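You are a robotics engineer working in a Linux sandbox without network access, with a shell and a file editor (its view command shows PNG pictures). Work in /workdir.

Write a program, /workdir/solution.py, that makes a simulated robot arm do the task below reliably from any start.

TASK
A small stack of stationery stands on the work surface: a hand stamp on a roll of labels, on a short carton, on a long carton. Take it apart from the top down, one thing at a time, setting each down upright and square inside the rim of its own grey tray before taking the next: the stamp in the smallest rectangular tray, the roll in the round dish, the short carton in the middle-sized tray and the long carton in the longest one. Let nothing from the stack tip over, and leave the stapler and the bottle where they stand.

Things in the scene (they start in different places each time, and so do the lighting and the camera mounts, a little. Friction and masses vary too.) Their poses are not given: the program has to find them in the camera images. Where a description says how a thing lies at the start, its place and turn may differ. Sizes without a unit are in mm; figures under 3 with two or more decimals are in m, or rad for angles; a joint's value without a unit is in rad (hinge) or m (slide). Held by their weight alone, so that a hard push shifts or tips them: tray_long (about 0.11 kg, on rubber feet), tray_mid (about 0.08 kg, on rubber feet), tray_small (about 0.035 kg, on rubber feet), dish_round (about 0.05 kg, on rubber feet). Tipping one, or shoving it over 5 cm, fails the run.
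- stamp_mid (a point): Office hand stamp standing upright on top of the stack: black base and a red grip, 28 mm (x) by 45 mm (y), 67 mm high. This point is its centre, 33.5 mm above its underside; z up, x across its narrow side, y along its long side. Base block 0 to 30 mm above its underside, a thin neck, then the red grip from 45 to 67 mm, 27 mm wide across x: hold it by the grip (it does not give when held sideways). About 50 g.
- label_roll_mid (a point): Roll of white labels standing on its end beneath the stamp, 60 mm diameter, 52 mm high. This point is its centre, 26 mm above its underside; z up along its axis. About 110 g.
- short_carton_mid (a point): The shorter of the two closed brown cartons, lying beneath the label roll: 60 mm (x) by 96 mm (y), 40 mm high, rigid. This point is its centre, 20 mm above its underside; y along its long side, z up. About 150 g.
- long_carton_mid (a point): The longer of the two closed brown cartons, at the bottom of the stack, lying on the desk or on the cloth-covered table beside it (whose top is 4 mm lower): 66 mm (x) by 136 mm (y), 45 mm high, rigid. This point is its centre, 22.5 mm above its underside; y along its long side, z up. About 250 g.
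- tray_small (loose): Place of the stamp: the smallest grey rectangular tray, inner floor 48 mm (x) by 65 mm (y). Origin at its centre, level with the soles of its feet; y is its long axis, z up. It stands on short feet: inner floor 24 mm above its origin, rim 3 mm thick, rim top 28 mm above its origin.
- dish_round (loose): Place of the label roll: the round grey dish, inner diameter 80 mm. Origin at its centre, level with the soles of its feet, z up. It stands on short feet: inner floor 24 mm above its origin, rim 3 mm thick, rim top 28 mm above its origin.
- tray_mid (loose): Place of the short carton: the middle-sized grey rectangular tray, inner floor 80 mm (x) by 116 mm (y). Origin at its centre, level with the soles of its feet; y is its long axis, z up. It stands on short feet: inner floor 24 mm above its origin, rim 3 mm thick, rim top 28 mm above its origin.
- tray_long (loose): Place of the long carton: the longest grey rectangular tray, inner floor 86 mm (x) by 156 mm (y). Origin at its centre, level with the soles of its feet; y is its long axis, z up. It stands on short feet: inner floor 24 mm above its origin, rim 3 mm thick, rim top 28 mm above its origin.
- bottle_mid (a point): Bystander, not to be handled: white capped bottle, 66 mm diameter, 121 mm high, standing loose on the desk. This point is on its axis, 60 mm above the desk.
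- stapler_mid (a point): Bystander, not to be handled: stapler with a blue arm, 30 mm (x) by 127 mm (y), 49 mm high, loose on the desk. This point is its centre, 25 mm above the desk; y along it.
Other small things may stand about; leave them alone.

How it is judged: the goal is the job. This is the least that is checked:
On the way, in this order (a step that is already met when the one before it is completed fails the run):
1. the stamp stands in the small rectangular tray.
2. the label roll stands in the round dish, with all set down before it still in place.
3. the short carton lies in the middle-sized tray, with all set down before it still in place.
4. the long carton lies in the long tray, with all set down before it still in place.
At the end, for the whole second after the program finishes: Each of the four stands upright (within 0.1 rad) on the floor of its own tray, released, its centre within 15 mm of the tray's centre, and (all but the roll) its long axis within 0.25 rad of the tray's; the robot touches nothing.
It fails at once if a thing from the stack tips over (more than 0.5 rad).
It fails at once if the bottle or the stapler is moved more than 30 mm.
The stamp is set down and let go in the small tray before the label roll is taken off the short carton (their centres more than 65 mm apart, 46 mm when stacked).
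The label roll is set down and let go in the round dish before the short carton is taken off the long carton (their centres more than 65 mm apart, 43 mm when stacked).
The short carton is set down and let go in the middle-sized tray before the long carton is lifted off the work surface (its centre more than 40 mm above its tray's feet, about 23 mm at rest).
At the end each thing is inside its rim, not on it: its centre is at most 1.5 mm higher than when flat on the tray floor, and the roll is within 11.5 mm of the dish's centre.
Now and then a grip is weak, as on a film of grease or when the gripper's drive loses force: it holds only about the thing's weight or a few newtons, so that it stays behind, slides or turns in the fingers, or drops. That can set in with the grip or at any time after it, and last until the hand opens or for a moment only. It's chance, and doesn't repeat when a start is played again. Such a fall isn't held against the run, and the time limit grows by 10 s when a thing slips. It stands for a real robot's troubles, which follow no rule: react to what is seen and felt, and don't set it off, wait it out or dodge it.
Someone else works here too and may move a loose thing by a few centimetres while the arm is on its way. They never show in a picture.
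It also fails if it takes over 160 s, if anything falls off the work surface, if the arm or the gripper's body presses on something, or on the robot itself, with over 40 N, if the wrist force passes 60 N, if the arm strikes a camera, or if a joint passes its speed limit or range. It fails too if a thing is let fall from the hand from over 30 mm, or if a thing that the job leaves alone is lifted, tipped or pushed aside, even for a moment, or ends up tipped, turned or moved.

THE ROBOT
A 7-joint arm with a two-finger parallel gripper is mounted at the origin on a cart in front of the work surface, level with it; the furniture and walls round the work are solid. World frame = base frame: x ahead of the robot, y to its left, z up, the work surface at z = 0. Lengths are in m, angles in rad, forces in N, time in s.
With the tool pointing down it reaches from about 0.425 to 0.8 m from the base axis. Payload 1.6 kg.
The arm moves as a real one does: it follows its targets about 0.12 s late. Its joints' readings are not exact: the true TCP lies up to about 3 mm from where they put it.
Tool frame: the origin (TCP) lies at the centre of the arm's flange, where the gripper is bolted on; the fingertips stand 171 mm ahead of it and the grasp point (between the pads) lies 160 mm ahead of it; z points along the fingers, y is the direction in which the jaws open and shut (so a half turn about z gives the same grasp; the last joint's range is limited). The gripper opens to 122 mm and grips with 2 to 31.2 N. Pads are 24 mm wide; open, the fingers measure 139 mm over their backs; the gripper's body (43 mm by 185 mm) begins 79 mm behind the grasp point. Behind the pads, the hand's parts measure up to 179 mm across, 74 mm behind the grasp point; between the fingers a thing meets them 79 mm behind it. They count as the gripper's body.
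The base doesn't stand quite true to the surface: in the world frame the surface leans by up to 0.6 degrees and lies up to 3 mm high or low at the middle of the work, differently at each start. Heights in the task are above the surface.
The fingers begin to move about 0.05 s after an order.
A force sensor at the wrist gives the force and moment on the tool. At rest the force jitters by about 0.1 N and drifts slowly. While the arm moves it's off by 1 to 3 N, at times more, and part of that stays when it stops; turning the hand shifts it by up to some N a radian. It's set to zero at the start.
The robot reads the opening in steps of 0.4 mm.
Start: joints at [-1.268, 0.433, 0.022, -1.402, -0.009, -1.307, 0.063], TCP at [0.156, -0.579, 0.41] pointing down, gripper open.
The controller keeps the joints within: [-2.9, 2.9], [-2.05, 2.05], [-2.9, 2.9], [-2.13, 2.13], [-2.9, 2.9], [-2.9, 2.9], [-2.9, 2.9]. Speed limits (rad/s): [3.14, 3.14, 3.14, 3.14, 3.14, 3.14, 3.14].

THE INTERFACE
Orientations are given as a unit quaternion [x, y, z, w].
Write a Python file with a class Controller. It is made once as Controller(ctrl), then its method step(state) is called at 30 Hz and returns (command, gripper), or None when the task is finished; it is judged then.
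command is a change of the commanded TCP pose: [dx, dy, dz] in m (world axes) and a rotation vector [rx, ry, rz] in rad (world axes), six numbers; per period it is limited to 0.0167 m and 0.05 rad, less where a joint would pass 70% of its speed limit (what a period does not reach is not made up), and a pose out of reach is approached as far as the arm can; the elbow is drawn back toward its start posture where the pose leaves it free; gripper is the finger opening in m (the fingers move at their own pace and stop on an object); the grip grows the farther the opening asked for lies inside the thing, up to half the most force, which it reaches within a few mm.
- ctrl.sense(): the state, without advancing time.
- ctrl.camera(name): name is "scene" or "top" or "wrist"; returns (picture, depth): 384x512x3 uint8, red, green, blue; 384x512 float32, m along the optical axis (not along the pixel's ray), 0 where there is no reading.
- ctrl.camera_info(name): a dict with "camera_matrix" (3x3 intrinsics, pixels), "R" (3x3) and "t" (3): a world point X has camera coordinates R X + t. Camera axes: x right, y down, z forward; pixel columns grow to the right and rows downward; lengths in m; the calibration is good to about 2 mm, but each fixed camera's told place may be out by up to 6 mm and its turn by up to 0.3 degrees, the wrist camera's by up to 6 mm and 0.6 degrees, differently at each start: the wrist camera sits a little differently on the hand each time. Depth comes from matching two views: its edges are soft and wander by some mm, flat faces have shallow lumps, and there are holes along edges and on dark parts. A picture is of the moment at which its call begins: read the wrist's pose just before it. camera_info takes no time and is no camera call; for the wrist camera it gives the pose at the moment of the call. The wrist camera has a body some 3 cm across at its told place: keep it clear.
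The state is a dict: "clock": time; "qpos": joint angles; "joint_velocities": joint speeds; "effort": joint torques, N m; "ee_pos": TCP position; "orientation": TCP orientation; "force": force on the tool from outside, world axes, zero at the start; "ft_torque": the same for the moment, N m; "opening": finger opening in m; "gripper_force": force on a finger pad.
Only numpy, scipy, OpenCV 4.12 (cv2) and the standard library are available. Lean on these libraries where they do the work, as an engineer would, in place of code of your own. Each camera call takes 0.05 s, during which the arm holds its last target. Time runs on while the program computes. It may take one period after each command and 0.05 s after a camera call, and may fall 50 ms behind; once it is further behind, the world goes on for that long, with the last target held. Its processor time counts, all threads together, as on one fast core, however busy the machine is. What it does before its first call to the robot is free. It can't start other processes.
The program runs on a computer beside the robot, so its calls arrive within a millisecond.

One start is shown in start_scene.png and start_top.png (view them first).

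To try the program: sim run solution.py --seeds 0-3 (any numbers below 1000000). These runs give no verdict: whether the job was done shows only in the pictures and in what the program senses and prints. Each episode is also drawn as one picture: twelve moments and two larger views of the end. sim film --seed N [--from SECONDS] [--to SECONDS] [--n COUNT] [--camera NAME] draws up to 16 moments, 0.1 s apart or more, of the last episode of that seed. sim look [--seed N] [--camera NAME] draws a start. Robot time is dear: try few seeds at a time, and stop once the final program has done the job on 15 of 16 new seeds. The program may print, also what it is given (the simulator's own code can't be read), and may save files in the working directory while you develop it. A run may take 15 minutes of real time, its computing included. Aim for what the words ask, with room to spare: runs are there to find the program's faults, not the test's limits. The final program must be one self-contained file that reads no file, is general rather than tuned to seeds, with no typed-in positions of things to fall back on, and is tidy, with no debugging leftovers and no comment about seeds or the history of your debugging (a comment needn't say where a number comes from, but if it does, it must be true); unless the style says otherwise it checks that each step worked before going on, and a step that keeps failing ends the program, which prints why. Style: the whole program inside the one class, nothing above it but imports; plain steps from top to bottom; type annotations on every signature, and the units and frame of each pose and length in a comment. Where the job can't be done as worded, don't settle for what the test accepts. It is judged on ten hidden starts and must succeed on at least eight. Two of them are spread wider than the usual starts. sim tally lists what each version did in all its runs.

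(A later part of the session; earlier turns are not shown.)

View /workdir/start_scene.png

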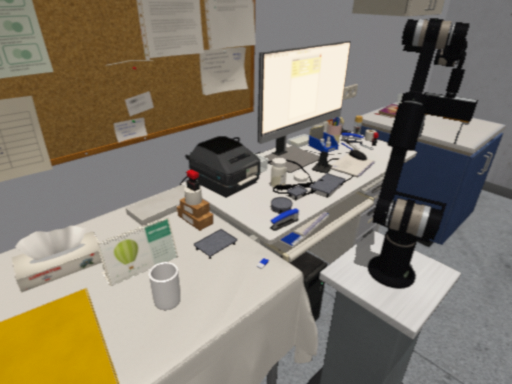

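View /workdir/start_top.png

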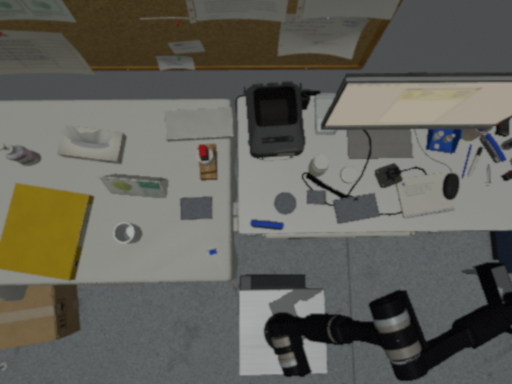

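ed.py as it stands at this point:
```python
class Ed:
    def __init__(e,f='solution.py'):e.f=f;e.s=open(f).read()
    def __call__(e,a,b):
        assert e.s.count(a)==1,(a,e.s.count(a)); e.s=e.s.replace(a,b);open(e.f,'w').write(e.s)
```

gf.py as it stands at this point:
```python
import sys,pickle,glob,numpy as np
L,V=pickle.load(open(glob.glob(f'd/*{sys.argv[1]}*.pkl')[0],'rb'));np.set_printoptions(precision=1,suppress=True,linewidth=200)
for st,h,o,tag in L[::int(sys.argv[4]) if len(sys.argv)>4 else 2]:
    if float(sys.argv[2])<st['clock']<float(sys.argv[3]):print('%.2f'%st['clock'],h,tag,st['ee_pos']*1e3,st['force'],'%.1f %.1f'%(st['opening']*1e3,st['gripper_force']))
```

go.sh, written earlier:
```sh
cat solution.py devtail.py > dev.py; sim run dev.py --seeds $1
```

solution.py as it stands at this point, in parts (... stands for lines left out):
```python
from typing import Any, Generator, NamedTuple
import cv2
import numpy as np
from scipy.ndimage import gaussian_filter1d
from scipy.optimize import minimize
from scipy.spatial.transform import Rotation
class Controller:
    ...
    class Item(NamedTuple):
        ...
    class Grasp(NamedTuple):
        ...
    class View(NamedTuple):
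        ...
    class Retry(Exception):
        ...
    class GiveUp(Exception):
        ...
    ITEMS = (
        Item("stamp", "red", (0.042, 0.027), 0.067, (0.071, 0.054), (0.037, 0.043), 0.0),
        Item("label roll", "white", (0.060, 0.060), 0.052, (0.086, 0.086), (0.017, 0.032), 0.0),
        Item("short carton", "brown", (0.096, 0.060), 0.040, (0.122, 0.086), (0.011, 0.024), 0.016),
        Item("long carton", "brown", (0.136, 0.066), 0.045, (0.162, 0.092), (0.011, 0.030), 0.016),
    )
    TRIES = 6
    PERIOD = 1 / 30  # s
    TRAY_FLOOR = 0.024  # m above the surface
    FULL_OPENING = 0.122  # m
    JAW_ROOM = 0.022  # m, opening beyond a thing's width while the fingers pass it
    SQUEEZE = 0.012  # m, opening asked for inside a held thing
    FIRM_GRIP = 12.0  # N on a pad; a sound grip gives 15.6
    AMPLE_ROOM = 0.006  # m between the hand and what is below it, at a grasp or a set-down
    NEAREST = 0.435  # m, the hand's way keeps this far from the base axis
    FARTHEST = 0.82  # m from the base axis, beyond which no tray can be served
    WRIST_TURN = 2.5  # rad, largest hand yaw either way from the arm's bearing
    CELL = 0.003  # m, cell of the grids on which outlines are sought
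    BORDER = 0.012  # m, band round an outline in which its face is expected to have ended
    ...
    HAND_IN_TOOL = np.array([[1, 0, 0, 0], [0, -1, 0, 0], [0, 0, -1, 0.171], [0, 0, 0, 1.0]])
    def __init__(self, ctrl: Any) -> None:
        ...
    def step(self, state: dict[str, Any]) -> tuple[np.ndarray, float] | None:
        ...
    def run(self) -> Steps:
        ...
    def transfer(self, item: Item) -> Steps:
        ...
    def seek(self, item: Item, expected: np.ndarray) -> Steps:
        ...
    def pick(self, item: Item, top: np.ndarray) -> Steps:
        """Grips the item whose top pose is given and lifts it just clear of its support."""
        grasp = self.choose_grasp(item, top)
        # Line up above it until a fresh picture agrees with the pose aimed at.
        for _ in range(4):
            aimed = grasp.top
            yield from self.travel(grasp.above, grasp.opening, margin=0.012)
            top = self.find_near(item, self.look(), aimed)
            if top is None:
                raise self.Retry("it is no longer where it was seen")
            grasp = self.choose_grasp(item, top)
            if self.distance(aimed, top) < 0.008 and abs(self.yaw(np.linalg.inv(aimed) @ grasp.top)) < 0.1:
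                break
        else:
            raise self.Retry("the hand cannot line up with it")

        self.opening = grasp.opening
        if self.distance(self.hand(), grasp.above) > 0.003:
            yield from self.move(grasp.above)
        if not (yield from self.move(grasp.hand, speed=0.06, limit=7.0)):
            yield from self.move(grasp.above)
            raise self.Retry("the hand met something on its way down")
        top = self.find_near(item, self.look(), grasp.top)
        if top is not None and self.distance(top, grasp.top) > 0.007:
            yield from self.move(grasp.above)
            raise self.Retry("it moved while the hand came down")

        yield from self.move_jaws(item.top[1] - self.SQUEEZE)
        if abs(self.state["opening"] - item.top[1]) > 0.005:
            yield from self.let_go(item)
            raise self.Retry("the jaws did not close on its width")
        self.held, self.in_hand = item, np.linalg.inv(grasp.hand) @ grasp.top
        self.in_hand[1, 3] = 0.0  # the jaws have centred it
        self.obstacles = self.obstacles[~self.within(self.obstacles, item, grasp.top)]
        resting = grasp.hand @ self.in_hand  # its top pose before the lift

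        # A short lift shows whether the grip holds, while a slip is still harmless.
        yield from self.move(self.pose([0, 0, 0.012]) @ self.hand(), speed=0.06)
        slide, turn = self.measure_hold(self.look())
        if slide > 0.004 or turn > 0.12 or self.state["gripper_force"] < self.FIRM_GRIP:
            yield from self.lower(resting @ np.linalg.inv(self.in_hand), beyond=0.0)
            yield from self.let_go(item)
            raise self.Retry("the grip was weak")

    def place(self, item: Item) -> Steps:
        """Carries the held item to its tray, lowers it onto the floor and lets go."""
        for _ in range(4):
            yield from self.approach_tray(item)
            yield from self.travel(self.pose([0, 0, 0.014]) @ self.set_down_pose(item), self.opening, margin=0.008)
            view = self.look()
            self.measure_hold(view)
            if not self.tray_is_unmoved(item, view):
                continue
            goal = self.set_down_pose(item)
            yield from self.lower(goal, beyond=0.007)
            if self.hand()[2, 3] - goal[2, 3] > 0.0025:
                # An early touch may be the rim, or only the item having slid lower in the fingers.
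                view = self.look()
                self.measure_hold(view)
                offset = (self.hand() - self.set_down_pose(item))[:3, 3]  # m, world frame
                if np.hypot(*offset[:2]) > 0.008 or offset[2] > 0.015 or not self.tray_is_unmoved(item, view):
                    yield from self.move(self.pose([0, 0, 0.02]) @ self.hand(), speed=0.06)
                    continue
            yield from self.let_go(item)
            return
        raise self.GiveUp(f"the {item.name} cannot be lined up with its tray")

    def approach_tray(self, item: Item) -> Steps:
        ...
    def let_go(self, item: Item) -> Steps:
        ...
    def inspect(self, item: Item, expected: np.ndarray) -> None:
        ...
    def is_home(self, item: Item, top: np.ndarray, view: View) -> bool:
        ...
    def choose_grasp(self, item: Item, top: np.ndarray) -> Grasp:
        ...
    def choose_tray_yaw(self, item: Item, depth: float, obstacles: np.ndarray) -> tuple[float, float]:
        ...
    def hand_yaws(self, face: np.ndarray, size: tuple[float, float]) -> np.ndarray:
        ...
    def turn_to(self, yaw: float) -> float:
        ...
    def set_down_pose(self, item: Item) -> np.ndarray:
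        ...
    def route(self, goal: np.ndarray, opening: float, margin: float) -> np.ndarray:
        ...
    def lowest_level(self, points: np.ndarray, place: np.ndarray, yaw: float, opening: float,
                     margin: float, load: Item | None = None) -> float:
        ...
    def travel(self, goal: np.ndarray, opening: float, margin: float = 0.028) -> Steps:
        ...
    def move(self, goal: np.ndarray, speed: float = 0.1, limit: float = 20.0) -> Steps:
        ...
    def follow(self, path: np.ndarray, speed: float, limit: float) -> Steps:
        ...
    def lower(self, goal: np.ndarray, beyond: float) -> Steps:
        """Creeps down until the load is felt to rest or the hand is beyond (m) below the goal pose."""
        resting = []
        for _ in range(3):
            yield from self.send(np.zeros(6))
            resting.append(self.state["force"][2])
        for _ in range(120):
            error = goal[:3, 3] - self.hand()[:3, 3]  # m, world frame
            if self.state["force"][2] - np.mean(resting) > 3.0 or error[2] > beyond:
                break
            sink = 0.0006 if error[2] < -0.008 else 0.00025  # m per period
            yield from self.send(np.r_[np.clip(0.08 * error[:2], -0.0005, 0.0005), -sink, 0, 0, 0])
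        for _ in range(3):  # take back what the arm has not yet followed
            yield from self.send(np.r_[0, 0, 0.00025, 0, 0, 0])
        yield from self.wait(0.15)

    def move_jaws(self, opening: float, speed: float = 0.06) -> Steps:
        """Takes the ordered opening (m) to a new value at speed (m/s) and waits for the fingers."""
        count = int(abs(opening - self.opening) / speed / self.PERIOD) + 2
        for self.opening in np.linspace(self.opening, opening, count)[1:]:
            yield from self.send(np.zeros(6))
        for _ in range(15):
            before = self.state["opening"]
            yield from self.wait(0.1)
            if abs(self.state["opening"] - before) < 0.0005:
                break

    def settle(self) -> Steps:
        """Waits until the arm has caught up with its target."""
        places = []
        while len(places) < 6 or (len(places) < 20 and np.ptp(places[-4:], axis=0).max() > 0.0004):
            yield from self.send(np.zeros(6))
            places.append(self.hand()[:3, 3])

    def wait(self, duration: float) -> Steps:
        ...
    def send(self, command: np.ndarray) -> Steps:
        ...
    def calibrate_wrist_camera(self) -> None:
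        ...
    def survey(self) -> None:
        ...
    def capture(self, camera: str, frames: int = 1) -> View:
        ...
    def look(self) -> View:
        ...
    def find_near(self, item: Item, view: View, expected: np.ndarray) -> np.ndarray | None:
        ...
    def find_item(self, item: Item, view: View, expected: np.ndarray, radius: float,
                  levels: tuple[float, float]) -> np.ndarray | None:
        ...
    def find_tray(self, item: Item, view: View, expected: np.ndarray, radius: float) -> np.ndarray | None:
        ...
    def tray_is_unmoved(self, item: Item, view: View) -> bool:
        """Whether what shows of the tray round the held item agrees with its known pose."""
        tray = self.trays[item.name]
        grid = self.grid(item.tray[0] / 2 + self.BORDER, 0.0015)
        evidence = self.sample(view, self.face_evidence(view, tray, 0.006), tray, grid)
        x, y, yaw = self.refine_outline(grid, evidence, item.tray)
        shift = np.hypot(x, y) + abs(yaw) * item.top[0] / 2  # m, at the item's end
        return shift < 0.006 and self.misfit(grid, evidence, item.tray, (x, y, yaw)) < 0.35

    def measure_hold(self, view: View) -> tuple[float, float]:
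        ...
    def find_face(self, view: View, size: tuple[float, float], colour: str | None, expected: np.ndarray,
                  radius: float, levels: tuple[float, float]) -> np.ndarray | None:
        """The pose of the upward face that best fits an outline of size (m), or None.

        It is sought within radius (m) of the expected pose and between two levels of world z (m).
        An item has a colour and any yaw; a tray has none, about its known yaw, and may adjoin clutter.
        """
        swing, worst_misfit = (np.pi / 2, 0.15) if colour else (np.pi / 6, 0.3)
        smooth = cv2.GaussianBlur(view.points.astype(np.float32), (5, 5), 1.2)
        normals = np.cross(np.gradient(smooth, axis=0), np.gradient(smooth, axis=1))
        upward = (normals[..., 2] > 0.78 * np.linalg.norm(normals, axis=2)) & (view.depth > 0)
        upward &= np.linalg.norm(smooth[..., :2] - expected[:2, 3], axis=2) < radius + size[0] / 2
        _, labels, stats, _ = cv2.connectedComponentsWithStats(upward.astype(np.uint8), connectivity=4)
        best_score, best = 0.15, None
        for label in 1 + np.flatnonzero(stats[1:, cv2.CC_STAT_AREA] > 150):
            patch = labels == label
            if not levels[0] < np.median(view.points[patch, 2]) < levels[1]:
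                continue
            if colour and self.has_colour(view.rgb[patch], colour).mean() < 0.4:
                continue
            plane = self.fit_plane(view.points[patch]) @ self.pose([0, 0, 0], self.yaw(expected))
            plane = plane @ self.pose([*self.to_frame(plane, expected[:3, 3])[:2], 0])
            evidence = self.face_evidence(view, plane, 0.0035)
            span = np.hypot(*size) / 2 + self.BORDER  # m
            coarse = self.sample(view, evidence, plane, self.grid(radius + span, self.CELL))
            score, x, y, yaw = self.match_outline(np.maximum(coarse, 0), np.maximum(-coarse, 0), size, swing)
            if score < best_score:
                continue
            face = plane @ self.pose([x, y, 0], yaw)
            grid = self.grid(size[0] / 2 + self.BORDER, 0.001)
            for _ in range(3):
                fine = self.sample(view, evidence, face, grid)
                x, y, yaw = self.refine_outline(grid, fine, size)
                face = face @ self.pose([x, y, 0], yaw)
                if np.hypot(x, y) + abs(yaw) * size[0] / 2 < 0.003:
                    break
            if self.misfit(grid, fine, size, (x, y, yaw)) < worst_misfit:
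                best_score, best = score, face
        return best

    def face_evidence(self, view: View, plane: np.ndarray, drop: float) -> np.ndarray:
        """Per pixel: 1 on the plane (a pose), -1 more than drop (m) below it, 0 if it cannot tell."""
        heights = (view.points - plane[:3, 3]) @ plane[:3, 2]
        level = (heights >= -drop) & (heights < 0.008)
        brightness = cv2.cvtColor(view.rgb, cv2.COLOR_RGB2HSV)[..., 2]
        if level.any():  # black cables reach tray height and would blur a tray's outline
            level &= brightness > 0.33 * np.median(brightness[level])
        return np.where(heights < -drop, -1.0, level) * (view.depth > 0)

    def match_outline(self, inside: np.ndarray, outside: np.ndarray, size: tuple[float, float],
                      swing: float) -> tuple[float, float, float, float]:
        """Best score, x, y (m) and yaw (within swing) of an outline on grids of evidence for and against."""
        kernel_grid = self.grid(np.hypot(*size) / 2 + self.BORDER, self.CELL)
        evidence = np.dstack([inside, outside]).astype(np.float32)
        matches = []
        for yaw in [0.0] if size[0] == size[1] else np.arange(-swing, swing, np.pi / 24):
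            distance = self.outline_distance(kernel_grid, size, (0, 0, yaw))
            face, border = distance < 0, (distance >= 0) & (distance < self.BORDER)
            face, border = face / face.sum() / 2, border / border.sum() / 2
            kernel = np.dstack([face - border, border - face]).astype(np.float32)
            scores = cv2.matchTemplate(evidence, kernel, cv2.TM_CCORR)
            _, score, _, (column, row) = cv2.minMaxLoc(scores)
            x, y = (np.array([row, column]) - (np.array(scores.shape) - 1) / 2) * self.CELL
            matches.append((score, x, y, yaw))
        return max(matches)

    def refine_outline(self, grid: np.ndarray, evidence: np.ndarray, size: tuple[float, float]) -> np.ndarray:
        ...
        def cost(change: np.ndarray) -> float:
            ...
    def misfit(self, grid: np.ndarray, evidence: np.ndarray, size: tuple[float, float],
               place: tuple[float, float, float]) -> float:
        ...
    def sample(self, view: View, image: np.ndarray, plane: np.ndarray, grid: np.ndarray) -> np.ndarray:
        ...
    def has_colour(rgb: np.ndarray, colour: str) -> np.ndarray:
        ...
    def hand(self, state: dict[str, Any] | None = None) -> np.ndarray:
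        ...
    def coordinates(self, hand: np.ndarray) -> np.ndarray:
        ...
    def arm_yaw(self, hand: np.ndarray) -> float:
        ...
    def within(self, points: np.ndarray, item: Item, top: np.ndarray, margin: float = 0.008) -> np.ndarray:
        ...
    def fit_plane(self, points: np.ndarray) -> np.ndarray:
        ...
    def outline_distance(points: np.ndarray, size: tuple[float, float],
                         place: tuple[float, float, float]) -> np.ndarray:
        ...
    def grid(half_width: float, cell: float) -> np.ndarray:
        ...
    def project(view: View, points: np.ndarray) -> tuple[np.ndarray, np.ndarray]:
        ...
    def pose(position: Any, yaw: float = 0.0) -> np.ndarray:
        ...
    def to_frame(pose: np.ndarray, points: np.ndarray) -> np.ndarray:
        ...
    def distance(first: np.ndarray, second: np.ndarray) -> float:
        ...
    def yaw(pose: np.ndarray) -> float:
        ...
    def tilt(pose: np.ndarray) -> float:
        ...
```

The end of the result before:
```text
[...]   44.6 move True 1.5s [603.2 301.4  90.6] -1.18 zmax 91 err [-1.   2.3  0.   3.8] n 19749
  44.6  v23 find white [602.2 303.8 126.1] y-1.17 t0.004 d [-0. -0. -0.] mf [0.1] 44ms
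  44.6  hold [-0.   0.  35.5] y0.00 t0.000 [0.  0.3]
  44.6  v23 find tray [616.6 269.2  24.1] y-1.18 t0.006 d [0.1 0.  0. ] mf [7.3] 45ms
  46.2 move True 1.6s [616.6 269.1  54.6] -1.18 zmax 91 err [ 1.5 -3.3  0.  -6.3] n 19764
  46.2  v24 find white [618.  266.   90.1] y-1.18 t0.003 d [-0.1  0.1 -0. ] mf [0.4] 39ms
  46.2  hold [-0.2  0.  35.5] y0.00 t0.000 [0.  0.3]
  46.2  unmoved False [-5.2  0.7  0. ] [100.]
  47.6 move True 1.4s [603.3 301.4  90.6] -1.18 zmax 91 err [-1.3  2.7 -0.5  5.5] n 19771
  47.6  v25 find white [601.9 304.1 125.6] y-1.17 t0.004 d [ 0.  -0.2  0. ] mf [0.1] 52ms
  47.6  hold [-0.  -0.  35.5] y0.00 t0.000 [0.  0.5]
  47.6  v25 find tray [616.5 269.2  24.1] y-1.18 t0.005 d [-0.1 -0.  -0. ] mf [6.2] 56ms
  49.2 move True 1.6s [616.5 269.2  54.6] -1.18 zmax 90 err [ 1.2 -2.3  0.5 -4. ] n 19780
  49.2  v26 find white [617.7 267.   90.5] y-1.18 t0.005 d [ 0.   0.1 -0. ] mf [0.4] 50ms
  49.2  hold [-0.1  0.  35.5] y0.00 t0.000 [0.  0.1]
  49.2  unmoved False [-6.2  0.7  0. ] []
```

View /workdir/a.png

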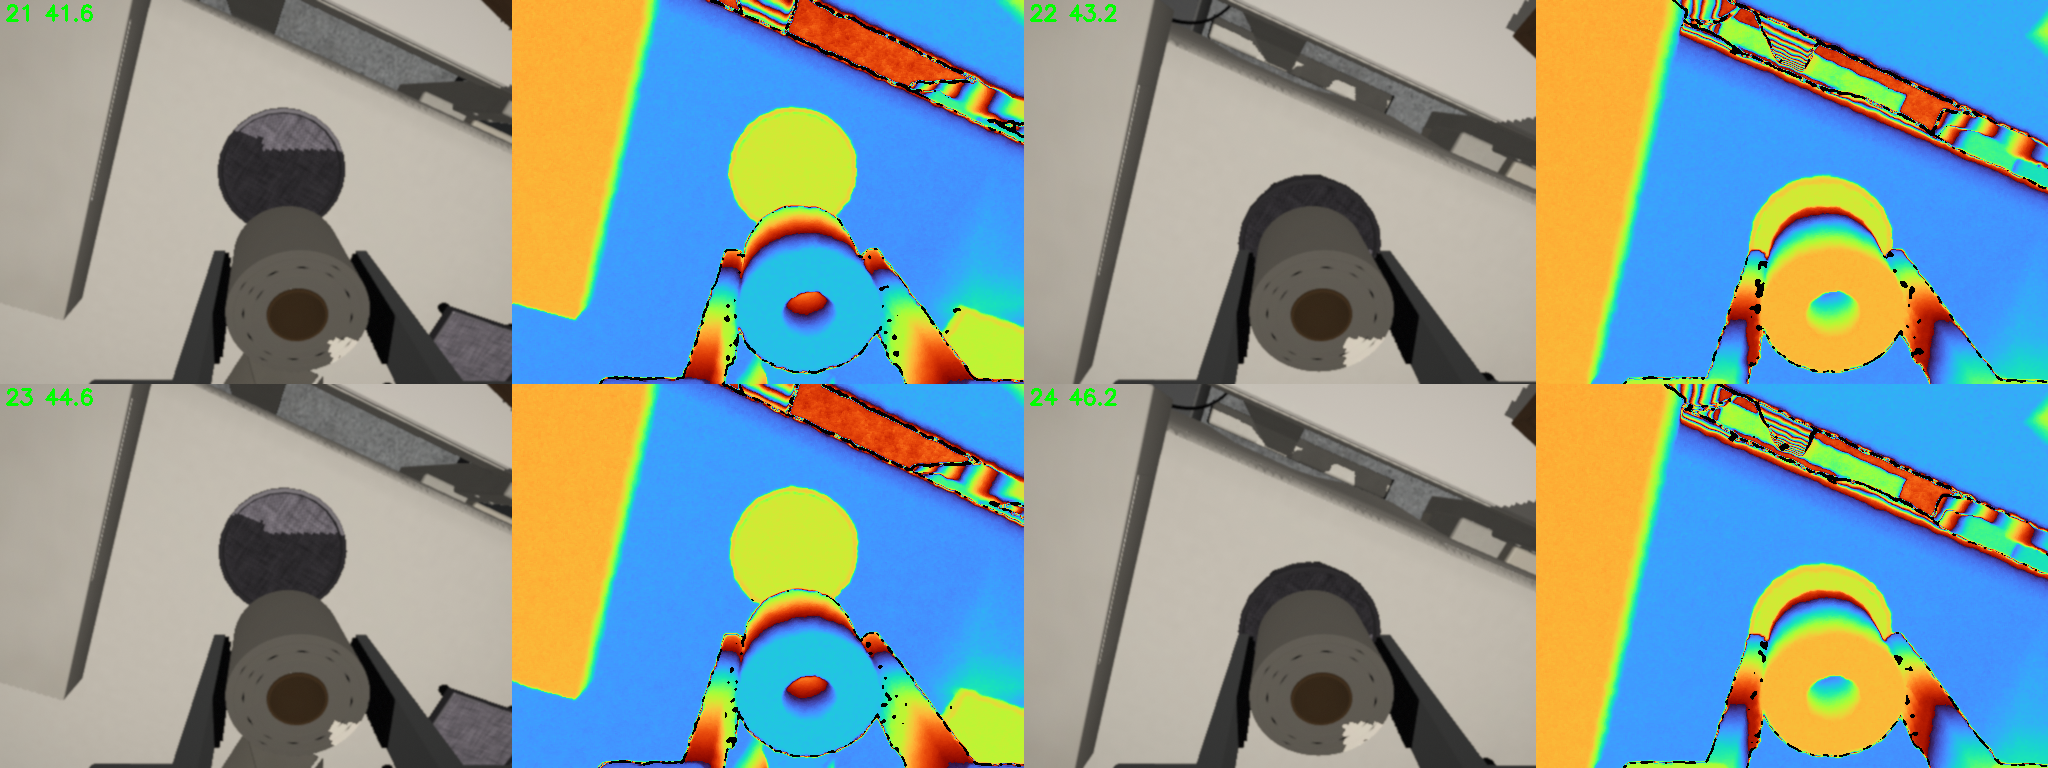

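```bash
cd /workdir; python3 - <<'E'
from ed import Ed
R=Ed()
a=R.s.index("    def face_evidence(");b=R.s.index("    def match_outline(")
R(R.s[a:b],'''    def face_evidence(self, view: View, plane: np.ndarray, patch: np.ndarray, drop: float) -> np.ndarray:
        """Per pixel: 1 on the plane (a pose), -1 more than drop (m) below it, 0 if it cannot tell.

        What is far darker than the face's own patch of pixels does not count: cables reach tray height.
        """
        heights = (view.points - plane[:3, 3]) @ plane[:3, 2]
        level = (heights >= -drop) & (heights < 0.008)
        brightness = cv2.cvtColor(view.rgb, cv2.COLOR_RGB2HSV)[..., 2]
        if (level & patch).any():
            level &= brightness > 0.5 * np.percentile(brightness[level & patch], 10)
        return np.where(heights < -drop, -1.0, level) * (view.depth > 0)

''')
R("self.face_evidence(view, plane, 0.0035)","self.face_evidence(view, plane, patch, 0.0035)")
R("""        evidence = self.sample(view, self.face_evidence(view, tray, 0.006), tray, grid)
""","""        patch = self.outline_distance(self.to_frame(tray, view.points), item.tray, (0, 0, 0)) < 0
        evidence = self.sample(view, self.face_evidence(view, tray, patch, 0.006), tray, grid)
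""")
R("""        for _ in range(4):
            yield from self.approach_tray(item)
""","""        for attempt in range(4):
            before = self.trays[item.name]
            yield from self.approach_tray(item)
            seen_twice = attempt > 0 and self.distance(before, self.trays[item.name]) < 0.003
""")
R("""            if not self.tray_is_unmoved(item, view):
                continue""","""            if not (seen_twice or self.tray_is_unmoved(item, view)):
                continue""")
R("""                if np.hypot(*offset[:2]) > 0.008 or offset[2] > 0.015 or not self.tray_is_unmoved(item, view):
""","""                inside = np.hypot(*offset[:2]) < 0.008 and offset[2] < 0.015
                if not (inside and (seen_twice or self.tray_is_unmoved(item, view))):
""")
R("        resting = []\n","        resting = []  # N, world z\n")
R("        places = []\n","        places = []  # m, world frame\n")
R("""        for self.opening in np.linspace(self.opening, opening, count)[1:]:
""","""        for width in np.linspace(self.opening, opening, count)[1:]:
            self.opening = width
""")
E
rm d/r*; sh go.sh 18,1,19,20; grep -h "unmoved\|find tray" d/r*.txt | cut -c1-130
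```

```text
seed 18: ran (86.31 s, 1.96 s of it while the program computed)
  peaks (forces smoothed over 0.04 s; joint_speed as a share of its limit): {'wrist_N': 10.03, 'joint_speed': 0.41}; upsets: ['tray_small was moved 35 mm at 20.9 s']
  printed:
    log r24295_2405
    13.4 s, stamp: the grip was weak.
      home 28.5 stamp True [-0.8 -1.  -0.5] 0.024
      home 43.7 label roll True [-0.5 -0.1 -4. ] 0.000
      home 59.3 short carton True [ 0.8 -0.9  0.3] 0.002
    69.8 s, long carton: the grip was weak.
      home 84.8 long carton True [ 1.1 -1.3 -0.5] -0.014
    Done: all four things were seen standing in their trays.
seed 1: ran (67.03 s, 2.07 s of it while the program computed)
  peaks (forces smoothed over 0.04 s; joint_speed as a share of its limit): {'wrist_N': 6.58, 'joint_speed': 0.39}
  printed:
    log r24300_2401
      home 19.1 stamp True [-0.5 -0.2 -0.6] 0.021
      home 34.9 label roll True [-3.2 -0.6 -4.3] -0.000
      home 49.6 short carton True [ 1.2 -0.5  0.1] 0.009
      home 65.6 long carton True [1.4 0.9 0.6] 0.001
    Done: all four things were seen standing in their trays.
seed 19: ran (65.57 s, 2.2 s of it while the program computed)
  peaks (forces smoothed over 0.04 s; joint_speed as a share of its limit): {'wrist_N': 6.21, 'joint_speed': 0.41}
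  printed:
    log r24301_2403
      home 20.5 stamp True [ 0.8 -0.8 -1.1] 0.022
      home 35.2 label roll True [ 0.9 -0.2 -4.3] 0.000
      home 49.1 short carton True [ 1.3  0.2 -0.1] 0.004
      home 64.0 long carton True [ 0.9 -0.5 -0. ] -0.001
    Done: all four things were seen standing in their trays.
seed 20: ran (72.58 s, 1.93 s of it while the program computed)
  peaks (forces smoothed over 0.04 s; joint_speed as a share of its limit): {'wrist_N': 9.32, 'joint_speed': 0.39}; upsets: ['tray_small was moved 26 mm at 3.6 s']
  printed:
    log r24300_2407
      home 21.7 stamp True [ 0.1 -0.9 -0.7] 0.025
      home 37.5 label roll True [ 0.4  0.9 -4.2] -0.000
      home 54.3 short carton True [-0.2 -0.5  0.1] 0.006
      home 71.1 long carton True [ 0.5 -0.8  0.2] 0.012
    Done: all four things were seen standing in their trays.
seed 1 drawn, picture: /workdir/pics/film_47_1.png
seed 18 drawn, picture: /workdir/pics/film_47_18.png
seed 19 drawn, picture: /workdir/pics/film_47_19.png
seed 20 drawn, picture: /workdir/pics/film_47_20.png
4 run
  22.5  v11 find tray [541.3 -37.   26.7] y-1.47 t0.005 d [25.3 12.4  2.7] mf [57.1  0.3] 108ms
  23.6  v12 find tray [541.1 -37.1  26.8] y-1.47 t0.011 d [-0.2 -0.2  0.1] mf [47.1  0. ] 100ms
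  24.9  unmoved True [0.4 0.1 3.5] [0.5]
  28.5  v14 find tray [541.5 -37.8  27. ] y-1.48 t0.014 d [ 0.4 -0.7  0.2] mf [48.3  0.5] 80ms
  37.7  v19 find tray [616.5 269.4  24.1] y-1.57 t0.005 d [-4.5 -2.2  0.1] mf [2.7] 44ms
  39.3  unmoved True [ 0.2 -0.2  0. ] [0.6]
  43.7  v21 find tray [616.6 268.9  23.8] y-1.57 t0.009 d [ 0.1 -0.4 -0.3] mf [0.5] 48ms
  54.6  v26 find tray [405.5 375.7  22.8] y-1.53 t0.007 d [-5.5 -6.9 -1.2] mf [0.4] 68ms
  55.9  unmoved True [-0.3  0.6 -5.6] [1.2]
  59.3  v28 find tray [406.  376.1  22.5] y-1.54 t0.008 d [ 0.6  0.4 -0.2] mf [0.6] 100ms
  79.5  v38 find tray [ 451.5 -216.2   26. ] y-1.74 t0.003 d [-4.5 -4.8  2. ] mf [1.3 1.1] 272ms
  81.2  unmoved True [-0.9  2.3 -6.2] [4.3]
  84.8  v40 find tray [ 452.4 -215.7   26.6] y-1.72 t0.012 d [0.8 0.5 0.6] mf [2.6 1.4] 184ms
  13.9  v6 find tray [ 526.4 -273.7   24.4] y-1.53 t0.008 d [ 0.9 -2.2  0.4] mf [0.5] 104ms
  15.3  unmoved True [ 0.5 -0.5 -1.2] [7.1]
  19.1  v8 find tray [ 526.5 -273.7   24.8] y-1.53 t0.030 d [0.1 0.  0.4] mf [2.] 119ms
  29.0  v13 find tray [651.7 297.5  19.3] y-1.57 t0.009 d [ 3.3 -6.9 -4.7] mf [100.    2.6] 63ms
  30.5  unmoved True [ 0.6 -0.5  0. ] [1.]
  34.9  v15 find tray [654.  294.2  19.1] y-1.57 t0.012 d [ 2.3 -3.4 -0.1] mf [73.8  0.7] 60ms
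  44.9  v20 find tray [ 411.1 -196.4   25.6] y-1.60 t0.012 d [-0.4 -5.8  1.6] mf [0.4 0.4] 211ms
  46.2  unmoved True [-0.3 -0.1 -6.8] [0.6]
  49.6  v22 find tray [ 411.  -196.    25.8] y-1.60 t0.013 d [-0.1  0.4  0.1] mf [4.1 0.8] 132ms
  60.4  v27 find tray [380.5 417.7  21.7] y-1.38 t0.008 d [ 2.  -9.8 -2.3] mf [0.4] 80ms
  61.9  unmoved True [-0.8 -0.6 -4.6] [1.5]
  65.6  v29 find tray [379.7 418.2  21.2] y-1.38 t0.011 d [-0.8  0.5 -0.5] mf [0.3] 92ms
  15.7  v6 find tray [ 410.2 -201.9   26.7] y-1.66 t0.004 d [-22.4  24.4   2.7] mf [0.3] 171ms
  16.9  v7 find tray [ 410.5 -201.5   26.5] y-1.65 t0.007 d [ 0.3  0.3 -0.1] mf [0.4] 59ms
  18.0  unmoved True [ 0.4 -0.5  4.9] [0.2]
  21.7  v9 find tray [ 410.5 -201.4   27. ] y-1.65 t0.009 d [-0.   0.1  0.5] mf [0.7] 44ms
  32.0  v14 find tray [517.2  48.8  25.7] y-1.96 t0.009 d [0.6 5.1 1.7] mf [2.4] 38ms
  33.1  unmoved True [ 0.5 -0.4  0. ] [0.4]
  37.5  v16 find tray [517.1  48.7  25.6] y-1.96 t0.007 d [-0.1 -0.1 -0.1] mf [0.9] 48ms
  49.4  v21 find tray [ 441.1 -353.3   27.4] y-1.37 t0.003 d [-0.5  7.9  3.4] mf [27.3  0.1] 172ms
  50.8  unmoved True [ 0.2  0.1 -4.3] [2.1]
  54.3  v23 find tray [ 441.1 -353.1   27.7] y-1.37 t0.005 d [-0.   0.2  0.3] mf [100.  100.    1.2] 160ms
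  66.3  v28 find tray [368.6 399.9  18.7] y-1.54 t0.010 d [ 2.   8.2 -5.3] mf [0.5] 80ms
  67.5  unmoved True [ -0.3   0.9 -13.5] [0.6]
  71.1  v30 find tray [369.5 400.5  18.8] y-1.55 t0.011 d [0.8 0.5 0.1] mf [0.5] 56ms
  15.0  v6 find tray [ 461.2 -291.3   21.8] y-1.60 t0.015 d [-9.9 -7.1 -2.2] mf [0.3] 100ms
  16.7  unmoved True [ -0.2   1.1 -23.3] [0.7]
  20.5  v8 find tray [ 461.8 -291.1   22. ] y-1.61 t0.009 d [0.6 0.2 0.2] mf [1.1] 96ms
  29.5  v13 find tray [ 439.8 -104.6   22.8] y-1.57 t0.003 d [-7.3 -6.4 -1.2] mf [2.] 40ms
  30.9  unmoved True [-0.5  0.2  0. ] [0.6]
  35.2  v15 find tray [ 440.1 -104.2   22.4] y-1.57 t0.005 d [ 0.2  0.4 -0.4] mf [0.6] 36ms
  43.8  v20 find tray [487.8 277.5  21. ] y-1.55 t0.008 d [-4.3 -8.3 -3. ] mf [0.6] 84ms
  45.3  unmoved True [-0.3 -0.  -4.9] [1.6]
  49.1  v22 find tray [487.9 277.7  20.8] y-1.56 t0.002 d [ 0.   0.2 -0.1] mf [0.3] 92ms
  58.9  v27 find tray [624.1 299.5  21.6] y-1.75 t0.007 d [-6.  -7.2 -2.4] mf [99.3  1. ] 151ms
  60.6  unmoved True [-0.8  0.3 -5. ] [2.3]
  64.0  v29 find tray [624.4 299.7  21.3] y-1.75 t0.004 d [ 0.3  0.1 -0.2] mf [85.1  0.6] 144ms
```

```bash
cd /workdir; awk '$1>30&&$1<35' d/*2401.txt; python3 gf.py 2401 31.6 34.2 2; python3 - <<'E'
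import pickle,glob,numpy as np
for f in sorted(glob.glob('d/r*.pkl')):
    L,V=pickle.load(open(f,'rb'));F=np.array([np.linalg.norm(l[0]['force']) for l in L]);i=F.argmax();print(f,L[i][0]['clock'],L[i][1:],L[i][0]['force'])
E
```

```text
  30.5 move True 1.6s [651.3 297.5  49.8] -1.57 zmax 90 err [ 1.6 -0.9  0.3 -1.5] n 18730
  30.5  v14 find white [653.  296.4  85.7] y-1.57 t0.006 d [-0.3 -0.1  0. ] mf [0.2] 32ms
  30.5  hold [ 0.2  0.2 35.6] y0.00 t0.001 [0.  2.5]
  30.5  unmoved True [ 0.6 -0.5  0. ] [1.]
  33.0 lower [ 1.1  0.1 -4.3] F [0.  0.8 0.8 1.9 2.2 2.8 3.4 4.  4.1 4.4 4.2 4.5 4.4 4.7]
  33.9 jaws 82.1 0.0N
  34.9 move True 1.1s [653.5 288.7  87.8] -1.58 zmax 88 err [-0.9  6.6  2.3  8.4] n 18757
  34.9  v15 find white [653.4 297.4  66.9] y-1.57 t0.011 d [ 1.7 -0.1 -4.4] mf [0.] 40ms
  34.9  v15 find tray [654.  294.2  19.1] y-1.57 t0.012 d [ 2.3 -3.4 -0.1] mf [73.8  0.7] 60ms
  34.9 HOME label roll True [-3.2 -0.6 47.7] y-0.00 t0.000
31.67 label roll lower [652.9 293.6 209.5] [-0.2 -0.4 -1.4] 59.8 15.6
31.73 label roll lower [653.2 292.9 208.9] [-0.9 -0.4 -0.5] 59.8 15.6
31.80 label roll lower [653.3 292.5 208.5] [-0.5 -0.2 -0.8] 59.8 15.6
31.87 label roll lower [653.3 292.5 207.9] [-0.3 -0.2 -0.6] 59.8 15.6
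31.93 label roll lower [653.2 292.9 207.4] [-0.5 -0.1 -1.1] 59.8 15.6
32.00 label roll lower [652.8 293.7 207. ] [-0.6 -0.3 -1. ] 59.8 15.6
32.07 label roll lower [652.3 294.9 206.4] [-0.2 -0.2 -1.4] 59.8 15.6
32.13 label roll lower [651.6 296.4 205.9] [-0.4 -0.4 -1.3] 59.8 15.6
32.20 label roll lower [650.8 298.1 205.4] [-0.5 -0.4 -0.9] 59.8 15.6
32.27 label roll lower [650.  299.8 204.9] [-0.8 -0.2 -0.7] 59.8 15.6
32.33 label roll lower [649.3 301.5 204.4] [-0.4 -0.3 -0.8] 59.8 15.6
32.40 label roll lower [648.5 303.1 203.9] [-0.2 -0.1 -1.6] 59.8 15.6
32.47 label roll lower [648.2 303.7 203.4] [-0.7  0.5 -0.9] 59.8 15.6
32.53 label roll lower [648.9 302.2 202.9] [-0.4 -0.5 -1.2] 59.8 15.6
32.60 label roll lower [649.5 301.  202.6] [-0.8  0.1 -0.2] 59.8 15.6
32.67 label roll lower [649.8 300.5 202.6] [-1.   0.4  0.9] 59.8 15.6
32.73 label roll lower [650.3 299.9 202.5] [-1.2  0.3  1.9] 59.8 15.6
32.80 label roll lower [650.9 298.9 202.4] [-1.3  1.2  3.1] 59.8 15.6
32.87 label roll lower [651.3 298.3 202.4] [-1.2  1.3  3.4] 59.8 15.6
32.93 label roll lower [651.5 297.7 202.4] [-1.2  1.4  3.5] 59.8 15.6
33.00 label roll lower [651.8 297.2 202.4] [-1.4  1.6  3.7] 59.8 15.6
33.07   [651.9 296.8 202.4] [-1.2  1.5  3.5] 59.8 15.6
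33.13   [652.  296.5 202.3] [-1.3  1.5  4.3] 59.8 15.6
33.20   [652.1 296.5 202.3] [-1.4  1.6  4.8] 59.8 15.6
33.27   [652.2 296.2 202. ] [0.4 0.8 1.7] 60.5 0.1
33.33   [652.5 293.7 199.3] [-0.1 -0.4  0.2] 63.4 0.0
33.40   [652.7 290.9 198.8] [-1.6 -0.5 -1. ] 67.3 0.0
33.47   [654.1 289.2 199.2] [ 0.1  0.3 -0. ] 71.3 0.0
33.53   [654.8 287.9 198.8] [-1.3  0.3 -0.3] 75.2 0.0
33.60   [655.  286.7 199.1] [-0.6  0.1  0. ] 79.2 0.0
33.67   [655.  286.1 198.9] [-0.5 -0.1  0.2] 81.4 0.0
33.73   [654.8 286.6 198.9] [-0.6 -0.  -0.1] 81.7 0.0
33.80   [654.3 287.7 199. ] [-0.2 -0.1 -0.1] 82.1 0.0
33.87   [653.6 289.  198.8] [-0.4  0.   0. ] 82.1 0.0
33.93  follow [653.1 290.6 199. ] [-0.7 -0.6  0.4] 82.1 0.0
34.00  follow [652.3 292.  198.8] [-0.5 -1.   0.1] 82.1 0.0
34.07  follow [651.6 293.5 199. ] [-0.  -0.7 -0.2] 82.1 0.0
34.13  follow [650.9 294.9 199.6] [-0.3 -0.4 -0.4] 82.1 0.0
d/r24295_2405.pkl 82.9333 ('', np.float64(0.066), '') [-1.60563624  0.94783864 10.15262915]
d/r24300_2401.pkl 17.3833 ('', np.float64(0.02822222222222222), '') [-1.70583142  0.96437455  6.39469972]
d/r24300_2407.pkl 52.6167 ('', np.float64(0.06), '') [-1.37331412  1.34244327  9.24504786]
d/r24301_2403.pkl 18.8167 ('', np.float64(0.02822222222222222), '') [-0.92600595  0.83278855  6.06965941]
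```

```bash
cd /workdir; cat > pl.py <<'E'
import pickle,glob,numpy as np,cv2,sys
O=[]
for f in sorted(glob.glob('d/r*.pkl')):
    L,V=pickle.load(open(f,'rb'));t=np.array([l[0]['clock'] for l in L]);P=np.array([l[0]['ee_pos'] for l in L]);tag=np.array([l[3]=='lower' for l in L])
    ends=np.flatnonzero(tag[:-1]&~tag[1:])[-4:];row=[]
    for e in ends:
        I=np.full((240,480,3),255,'u1');sl=slice(e-95,e+45);p=P[sl]-P[e];b=np.arctan2(P[e,1],P[e,0]);I[::40]=200
        for v,c in((p[:,0]*np.cos(b)+p[:,1]*np.sin(b),(255,0,0)),(p[:,1]*np.cos(b)-p[:,0]*np.sin(b),(0,0,255)),(p[:,2],(0,160,0))):
            cv2.polylines(I,[np.c_[(t[sl]-t[e])*90+320,120-v*8000].astype('i4')],False,c,2)
        I[-6:,int((t[sl][tag[sl]][0]-t[e])*90+320):320]=0;cv2.putText(I,'%s r%.2f'%(f[-8:-4],np.hypot(*P[e,:2])),(5,225),0,.6,(0,0,0));row.append(I)
    O.append(np.hstack(row))
cv2.imwrite('a.png',np.vstack(O))
E
python3 pl.py
```

View /workdir/a.png

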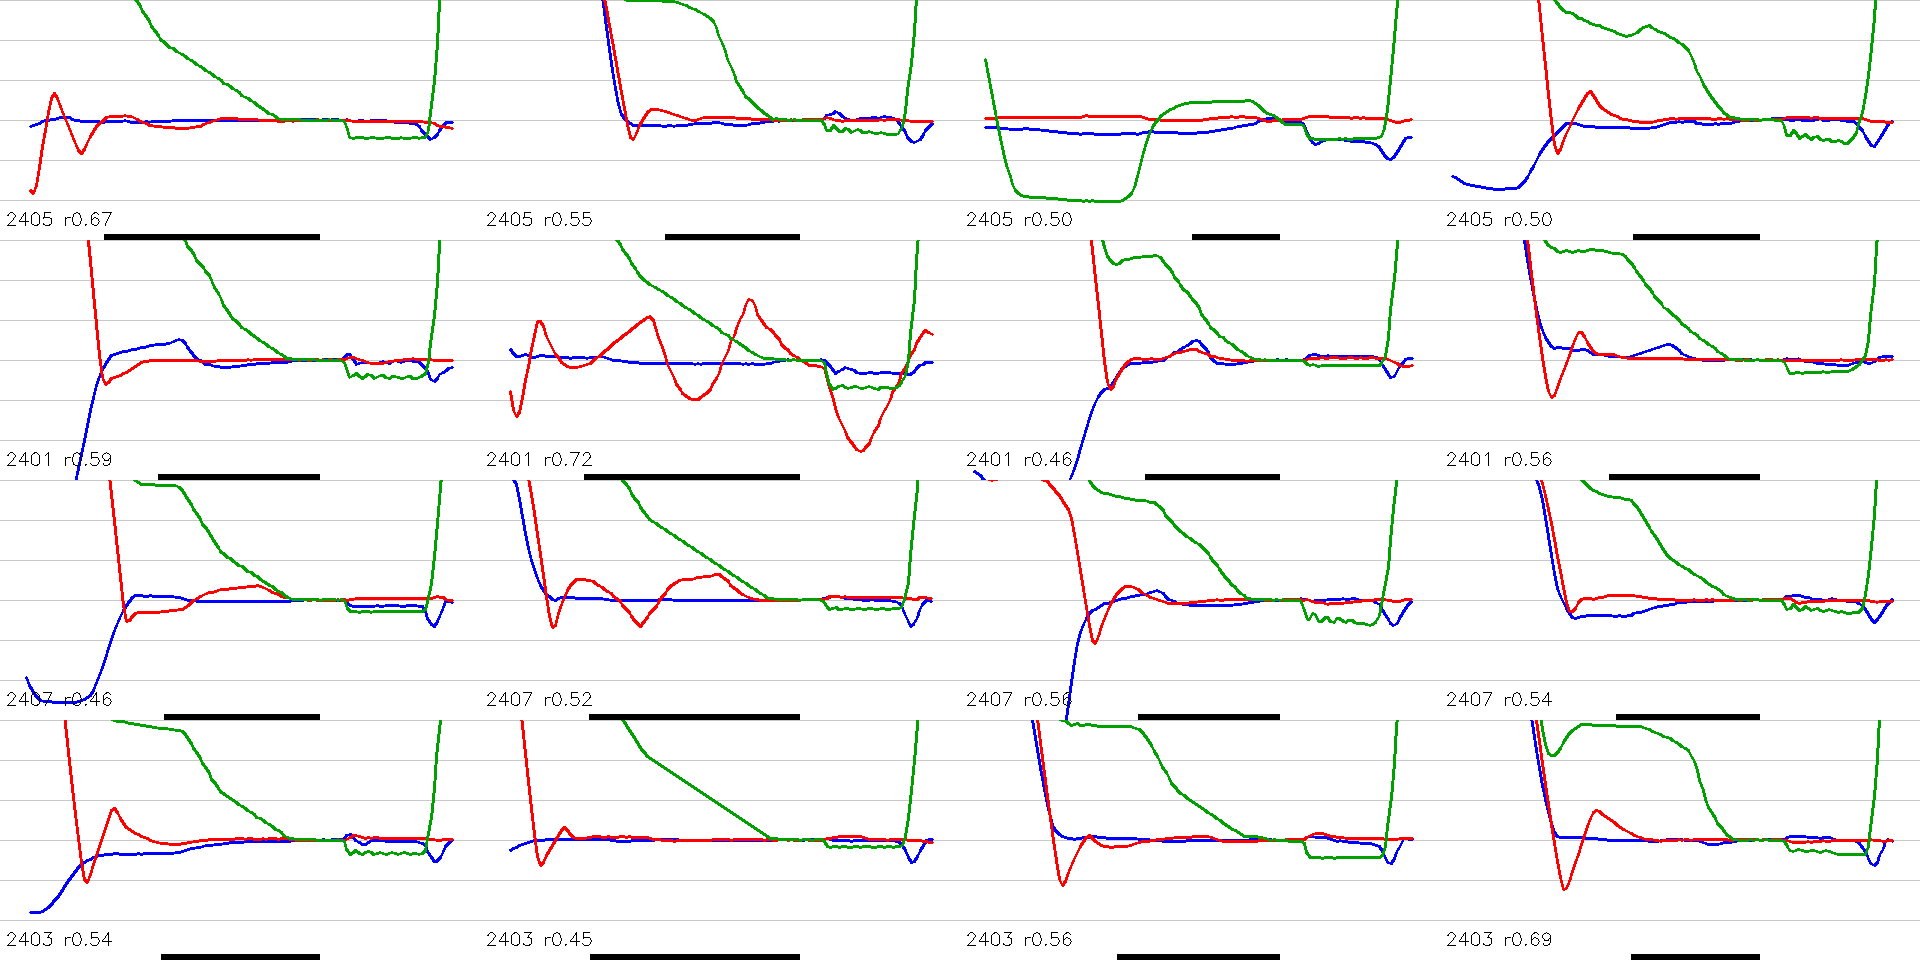

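```bash
cd /workdir; python3 - <<'E'
from ed import Ed
R=Ed()
a=R.s.index("        for _ in range(120):");b=R.s.index("        yield from self.wait(0.15)")
R(R.s[a:b],'''        # The sideways error is taken out once: steering on it would set the arm swaying.
        sideways = (goal - self.hand())[:2, 3] / 10  # m per period, world frame
        for tick in range(120):
            height = self.hand()[2, 3] - goal[2, 3]  # m
            if self.state["force"][2] - np.mean(resting) > 3.0 or height < -beyond:
                break
            sink = 0.0005 if height > 0.008 else 0.00025  # m per period
            yield from self.send(np.r_[sideways * (tick < 10), -sink, 0, 0, 0])
        for _ in range(4):  # take back what the arm has not yet followed
            yield from self.send(np.r_[0, 0, 0.0003, 0, 0, 0])
''')
R("speed = 0.2 if self.held else 0.3  # m/s","speed = np.clip(1.5 * self.distance(self.hand(), goal), 0.07, 0.2 if self.held else 0.3)  # m/s")
R("ease = 2.0 if speed < 0.15 else 3.5","ease = 2.0 if speed < 0.07 else 3.5")
R("while len(places) < 6 or (len(places) < 20 and np.ptp(places[-4:], axis=0).max() > 0.0004):","while len(places) < 7 or (len(places) < 45 and np.ptp(places[-7:], axis=0).max() > 0.0005):")
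E
rm d/r*; sh go.sh 1,6,21,22; python3 pl.py; grep -h lower d/r*.txt | cut -c1-40
```

View /workdir/a.png

```text
seed 1: ran (76.33 s, 2.27 s of it while the program computed)
  peaks (forces smoothed over 0.04 s; joint_speed as a share of its limit): {'wrist_N': 6.51, 'joint_speed': 0.39}
  printed:
    log r24585_2557
      home 21.4 stamp True [-0.2 -0.2 -0.4] -0.011
      home 39.1 label roll True [-1.7 -0.1 -4.2] -0.000
      home 56.5 short carton True [-0.8  0.5 -0.3] 0.017
      home 74.9 long carton True [-0.1  2.8 -0.4] 0.003
    Done: all four things were seen standing in their trays.
seed 6: ran (81.92 s, 1.45 s of it while the program computed)
  peaks (forces smoothed over 0.04 s; joint_speed as a share of its limit): {'wrist_N': 5.5, 'joint_speed': 0.39}
  printed:
    log r24587_2558
      home 24.4 stamp True [-1.6 -0.8 -0.7] -0.017
      home 44.8 label roll True [-0.6  1.5 -4.1] 0.000
      home 63.3 short carton True [-0.1 -1.   0.1] 0.016
      home 80.5 long carton True [ 0.9  0.2 -0.4] -0.003
    Done: all four things were seen standing in their trays.
seed 21: ran (78.61 s, 2.44 s of it while the program computed)
  peaks (forces smoothed over 0.04 s; joint_speed as a share of its limit): {'wrist_N': 4.95, 'joint_speed': 0.36}
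  printed:
    log r24588_2563
      home 22.3 stamp True [-1.5  0.1 -0.7] -0.014
      home 38.9 label roll True [ 0.4  0.8 -4.2] 0.000
      home 57.7 short carton True [-0.2 -1.1 -0.2] 0.001
      home 77.1 long carton True [ 1.1 -1.4 -0.1] -0.006
    Done: all four things were seen standing in their trays.
seed 22: ran (78.45 s, 1.95 s of it while the program computed)
  peaks (forces smoothed over 0.04 s; joint_speed as a share of its limit): {'wrist_N': 6.52, 'joint_speed': 0.4}
  printed:
    log r24591_2564
      home 22.1 stamp True [ 1.5 -0.6 -1.2] 0.049
      home 39.3 label roll True [-2.3  0.2 -4.3] 0.000
      home 58.2 short carton True [-0.8 -2.  -0.2] 0.008
      home 77.0 long carton True [ 0.7 -0.3 -0.6] 0.004
    Done: all four things were seen standing in their trays.
seed 1 drawn, picture: /workdir/pics/film_51_1.png
seed 6 drawn, picture: /workdir/pics/film_51_6.png
seed 21 drawn, picture: /workdir/pics/film_51_21.png
seed 22 drawn, picture: /workdir/pics/film_51_22.png
4 run
  19.2 lower [-0.3 -0.3 -0.2] F [0.1 1.3
  36.9 lower [-0.6  1.4 -4.2] F [0.1 1.5
  54.3 lower [0.6 1.  0.5] F [-0.  -0.  
  72.7 lower [1.4 1.5 0.4] F [-0.1  0.2 
  22.2 lower [ 0.7 -0.6 -0.3] F [0.2 0.7
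  42.6 lower [ 0.1  0.3 -4. ] F [-0.3 -0
  61.1 lower [ 0.9 -0.3  0.7] F [0.2 0.4
  78.3 lower [0.  0.1 0.6] F [0.4 0.1 0.
  20.1 lower [ 0.2  0.5 -0.4] F [0.3 0. 
  36.7 lower [ 0.4 -0.2 -4.4] F [ 0.4 -0
  55.6 lower [ 0.4 -0.4  0.5] F [0.1 0.8
  74.9 lower [ 0.5 -0.1  0.9] F [ 0.1 -0
  19.9 lower [-0.2  1.5 -1.2] F [0.9 0.6
  37.1 lower [-0.3 -1.4 -4.9] F [-0.2 -0
  56.1 lower [-1.3  0.6 -0.2] F [0.4 1. 
  74.8 lower [ 0.2  0.2 -0.5] F [-0.2  0
```

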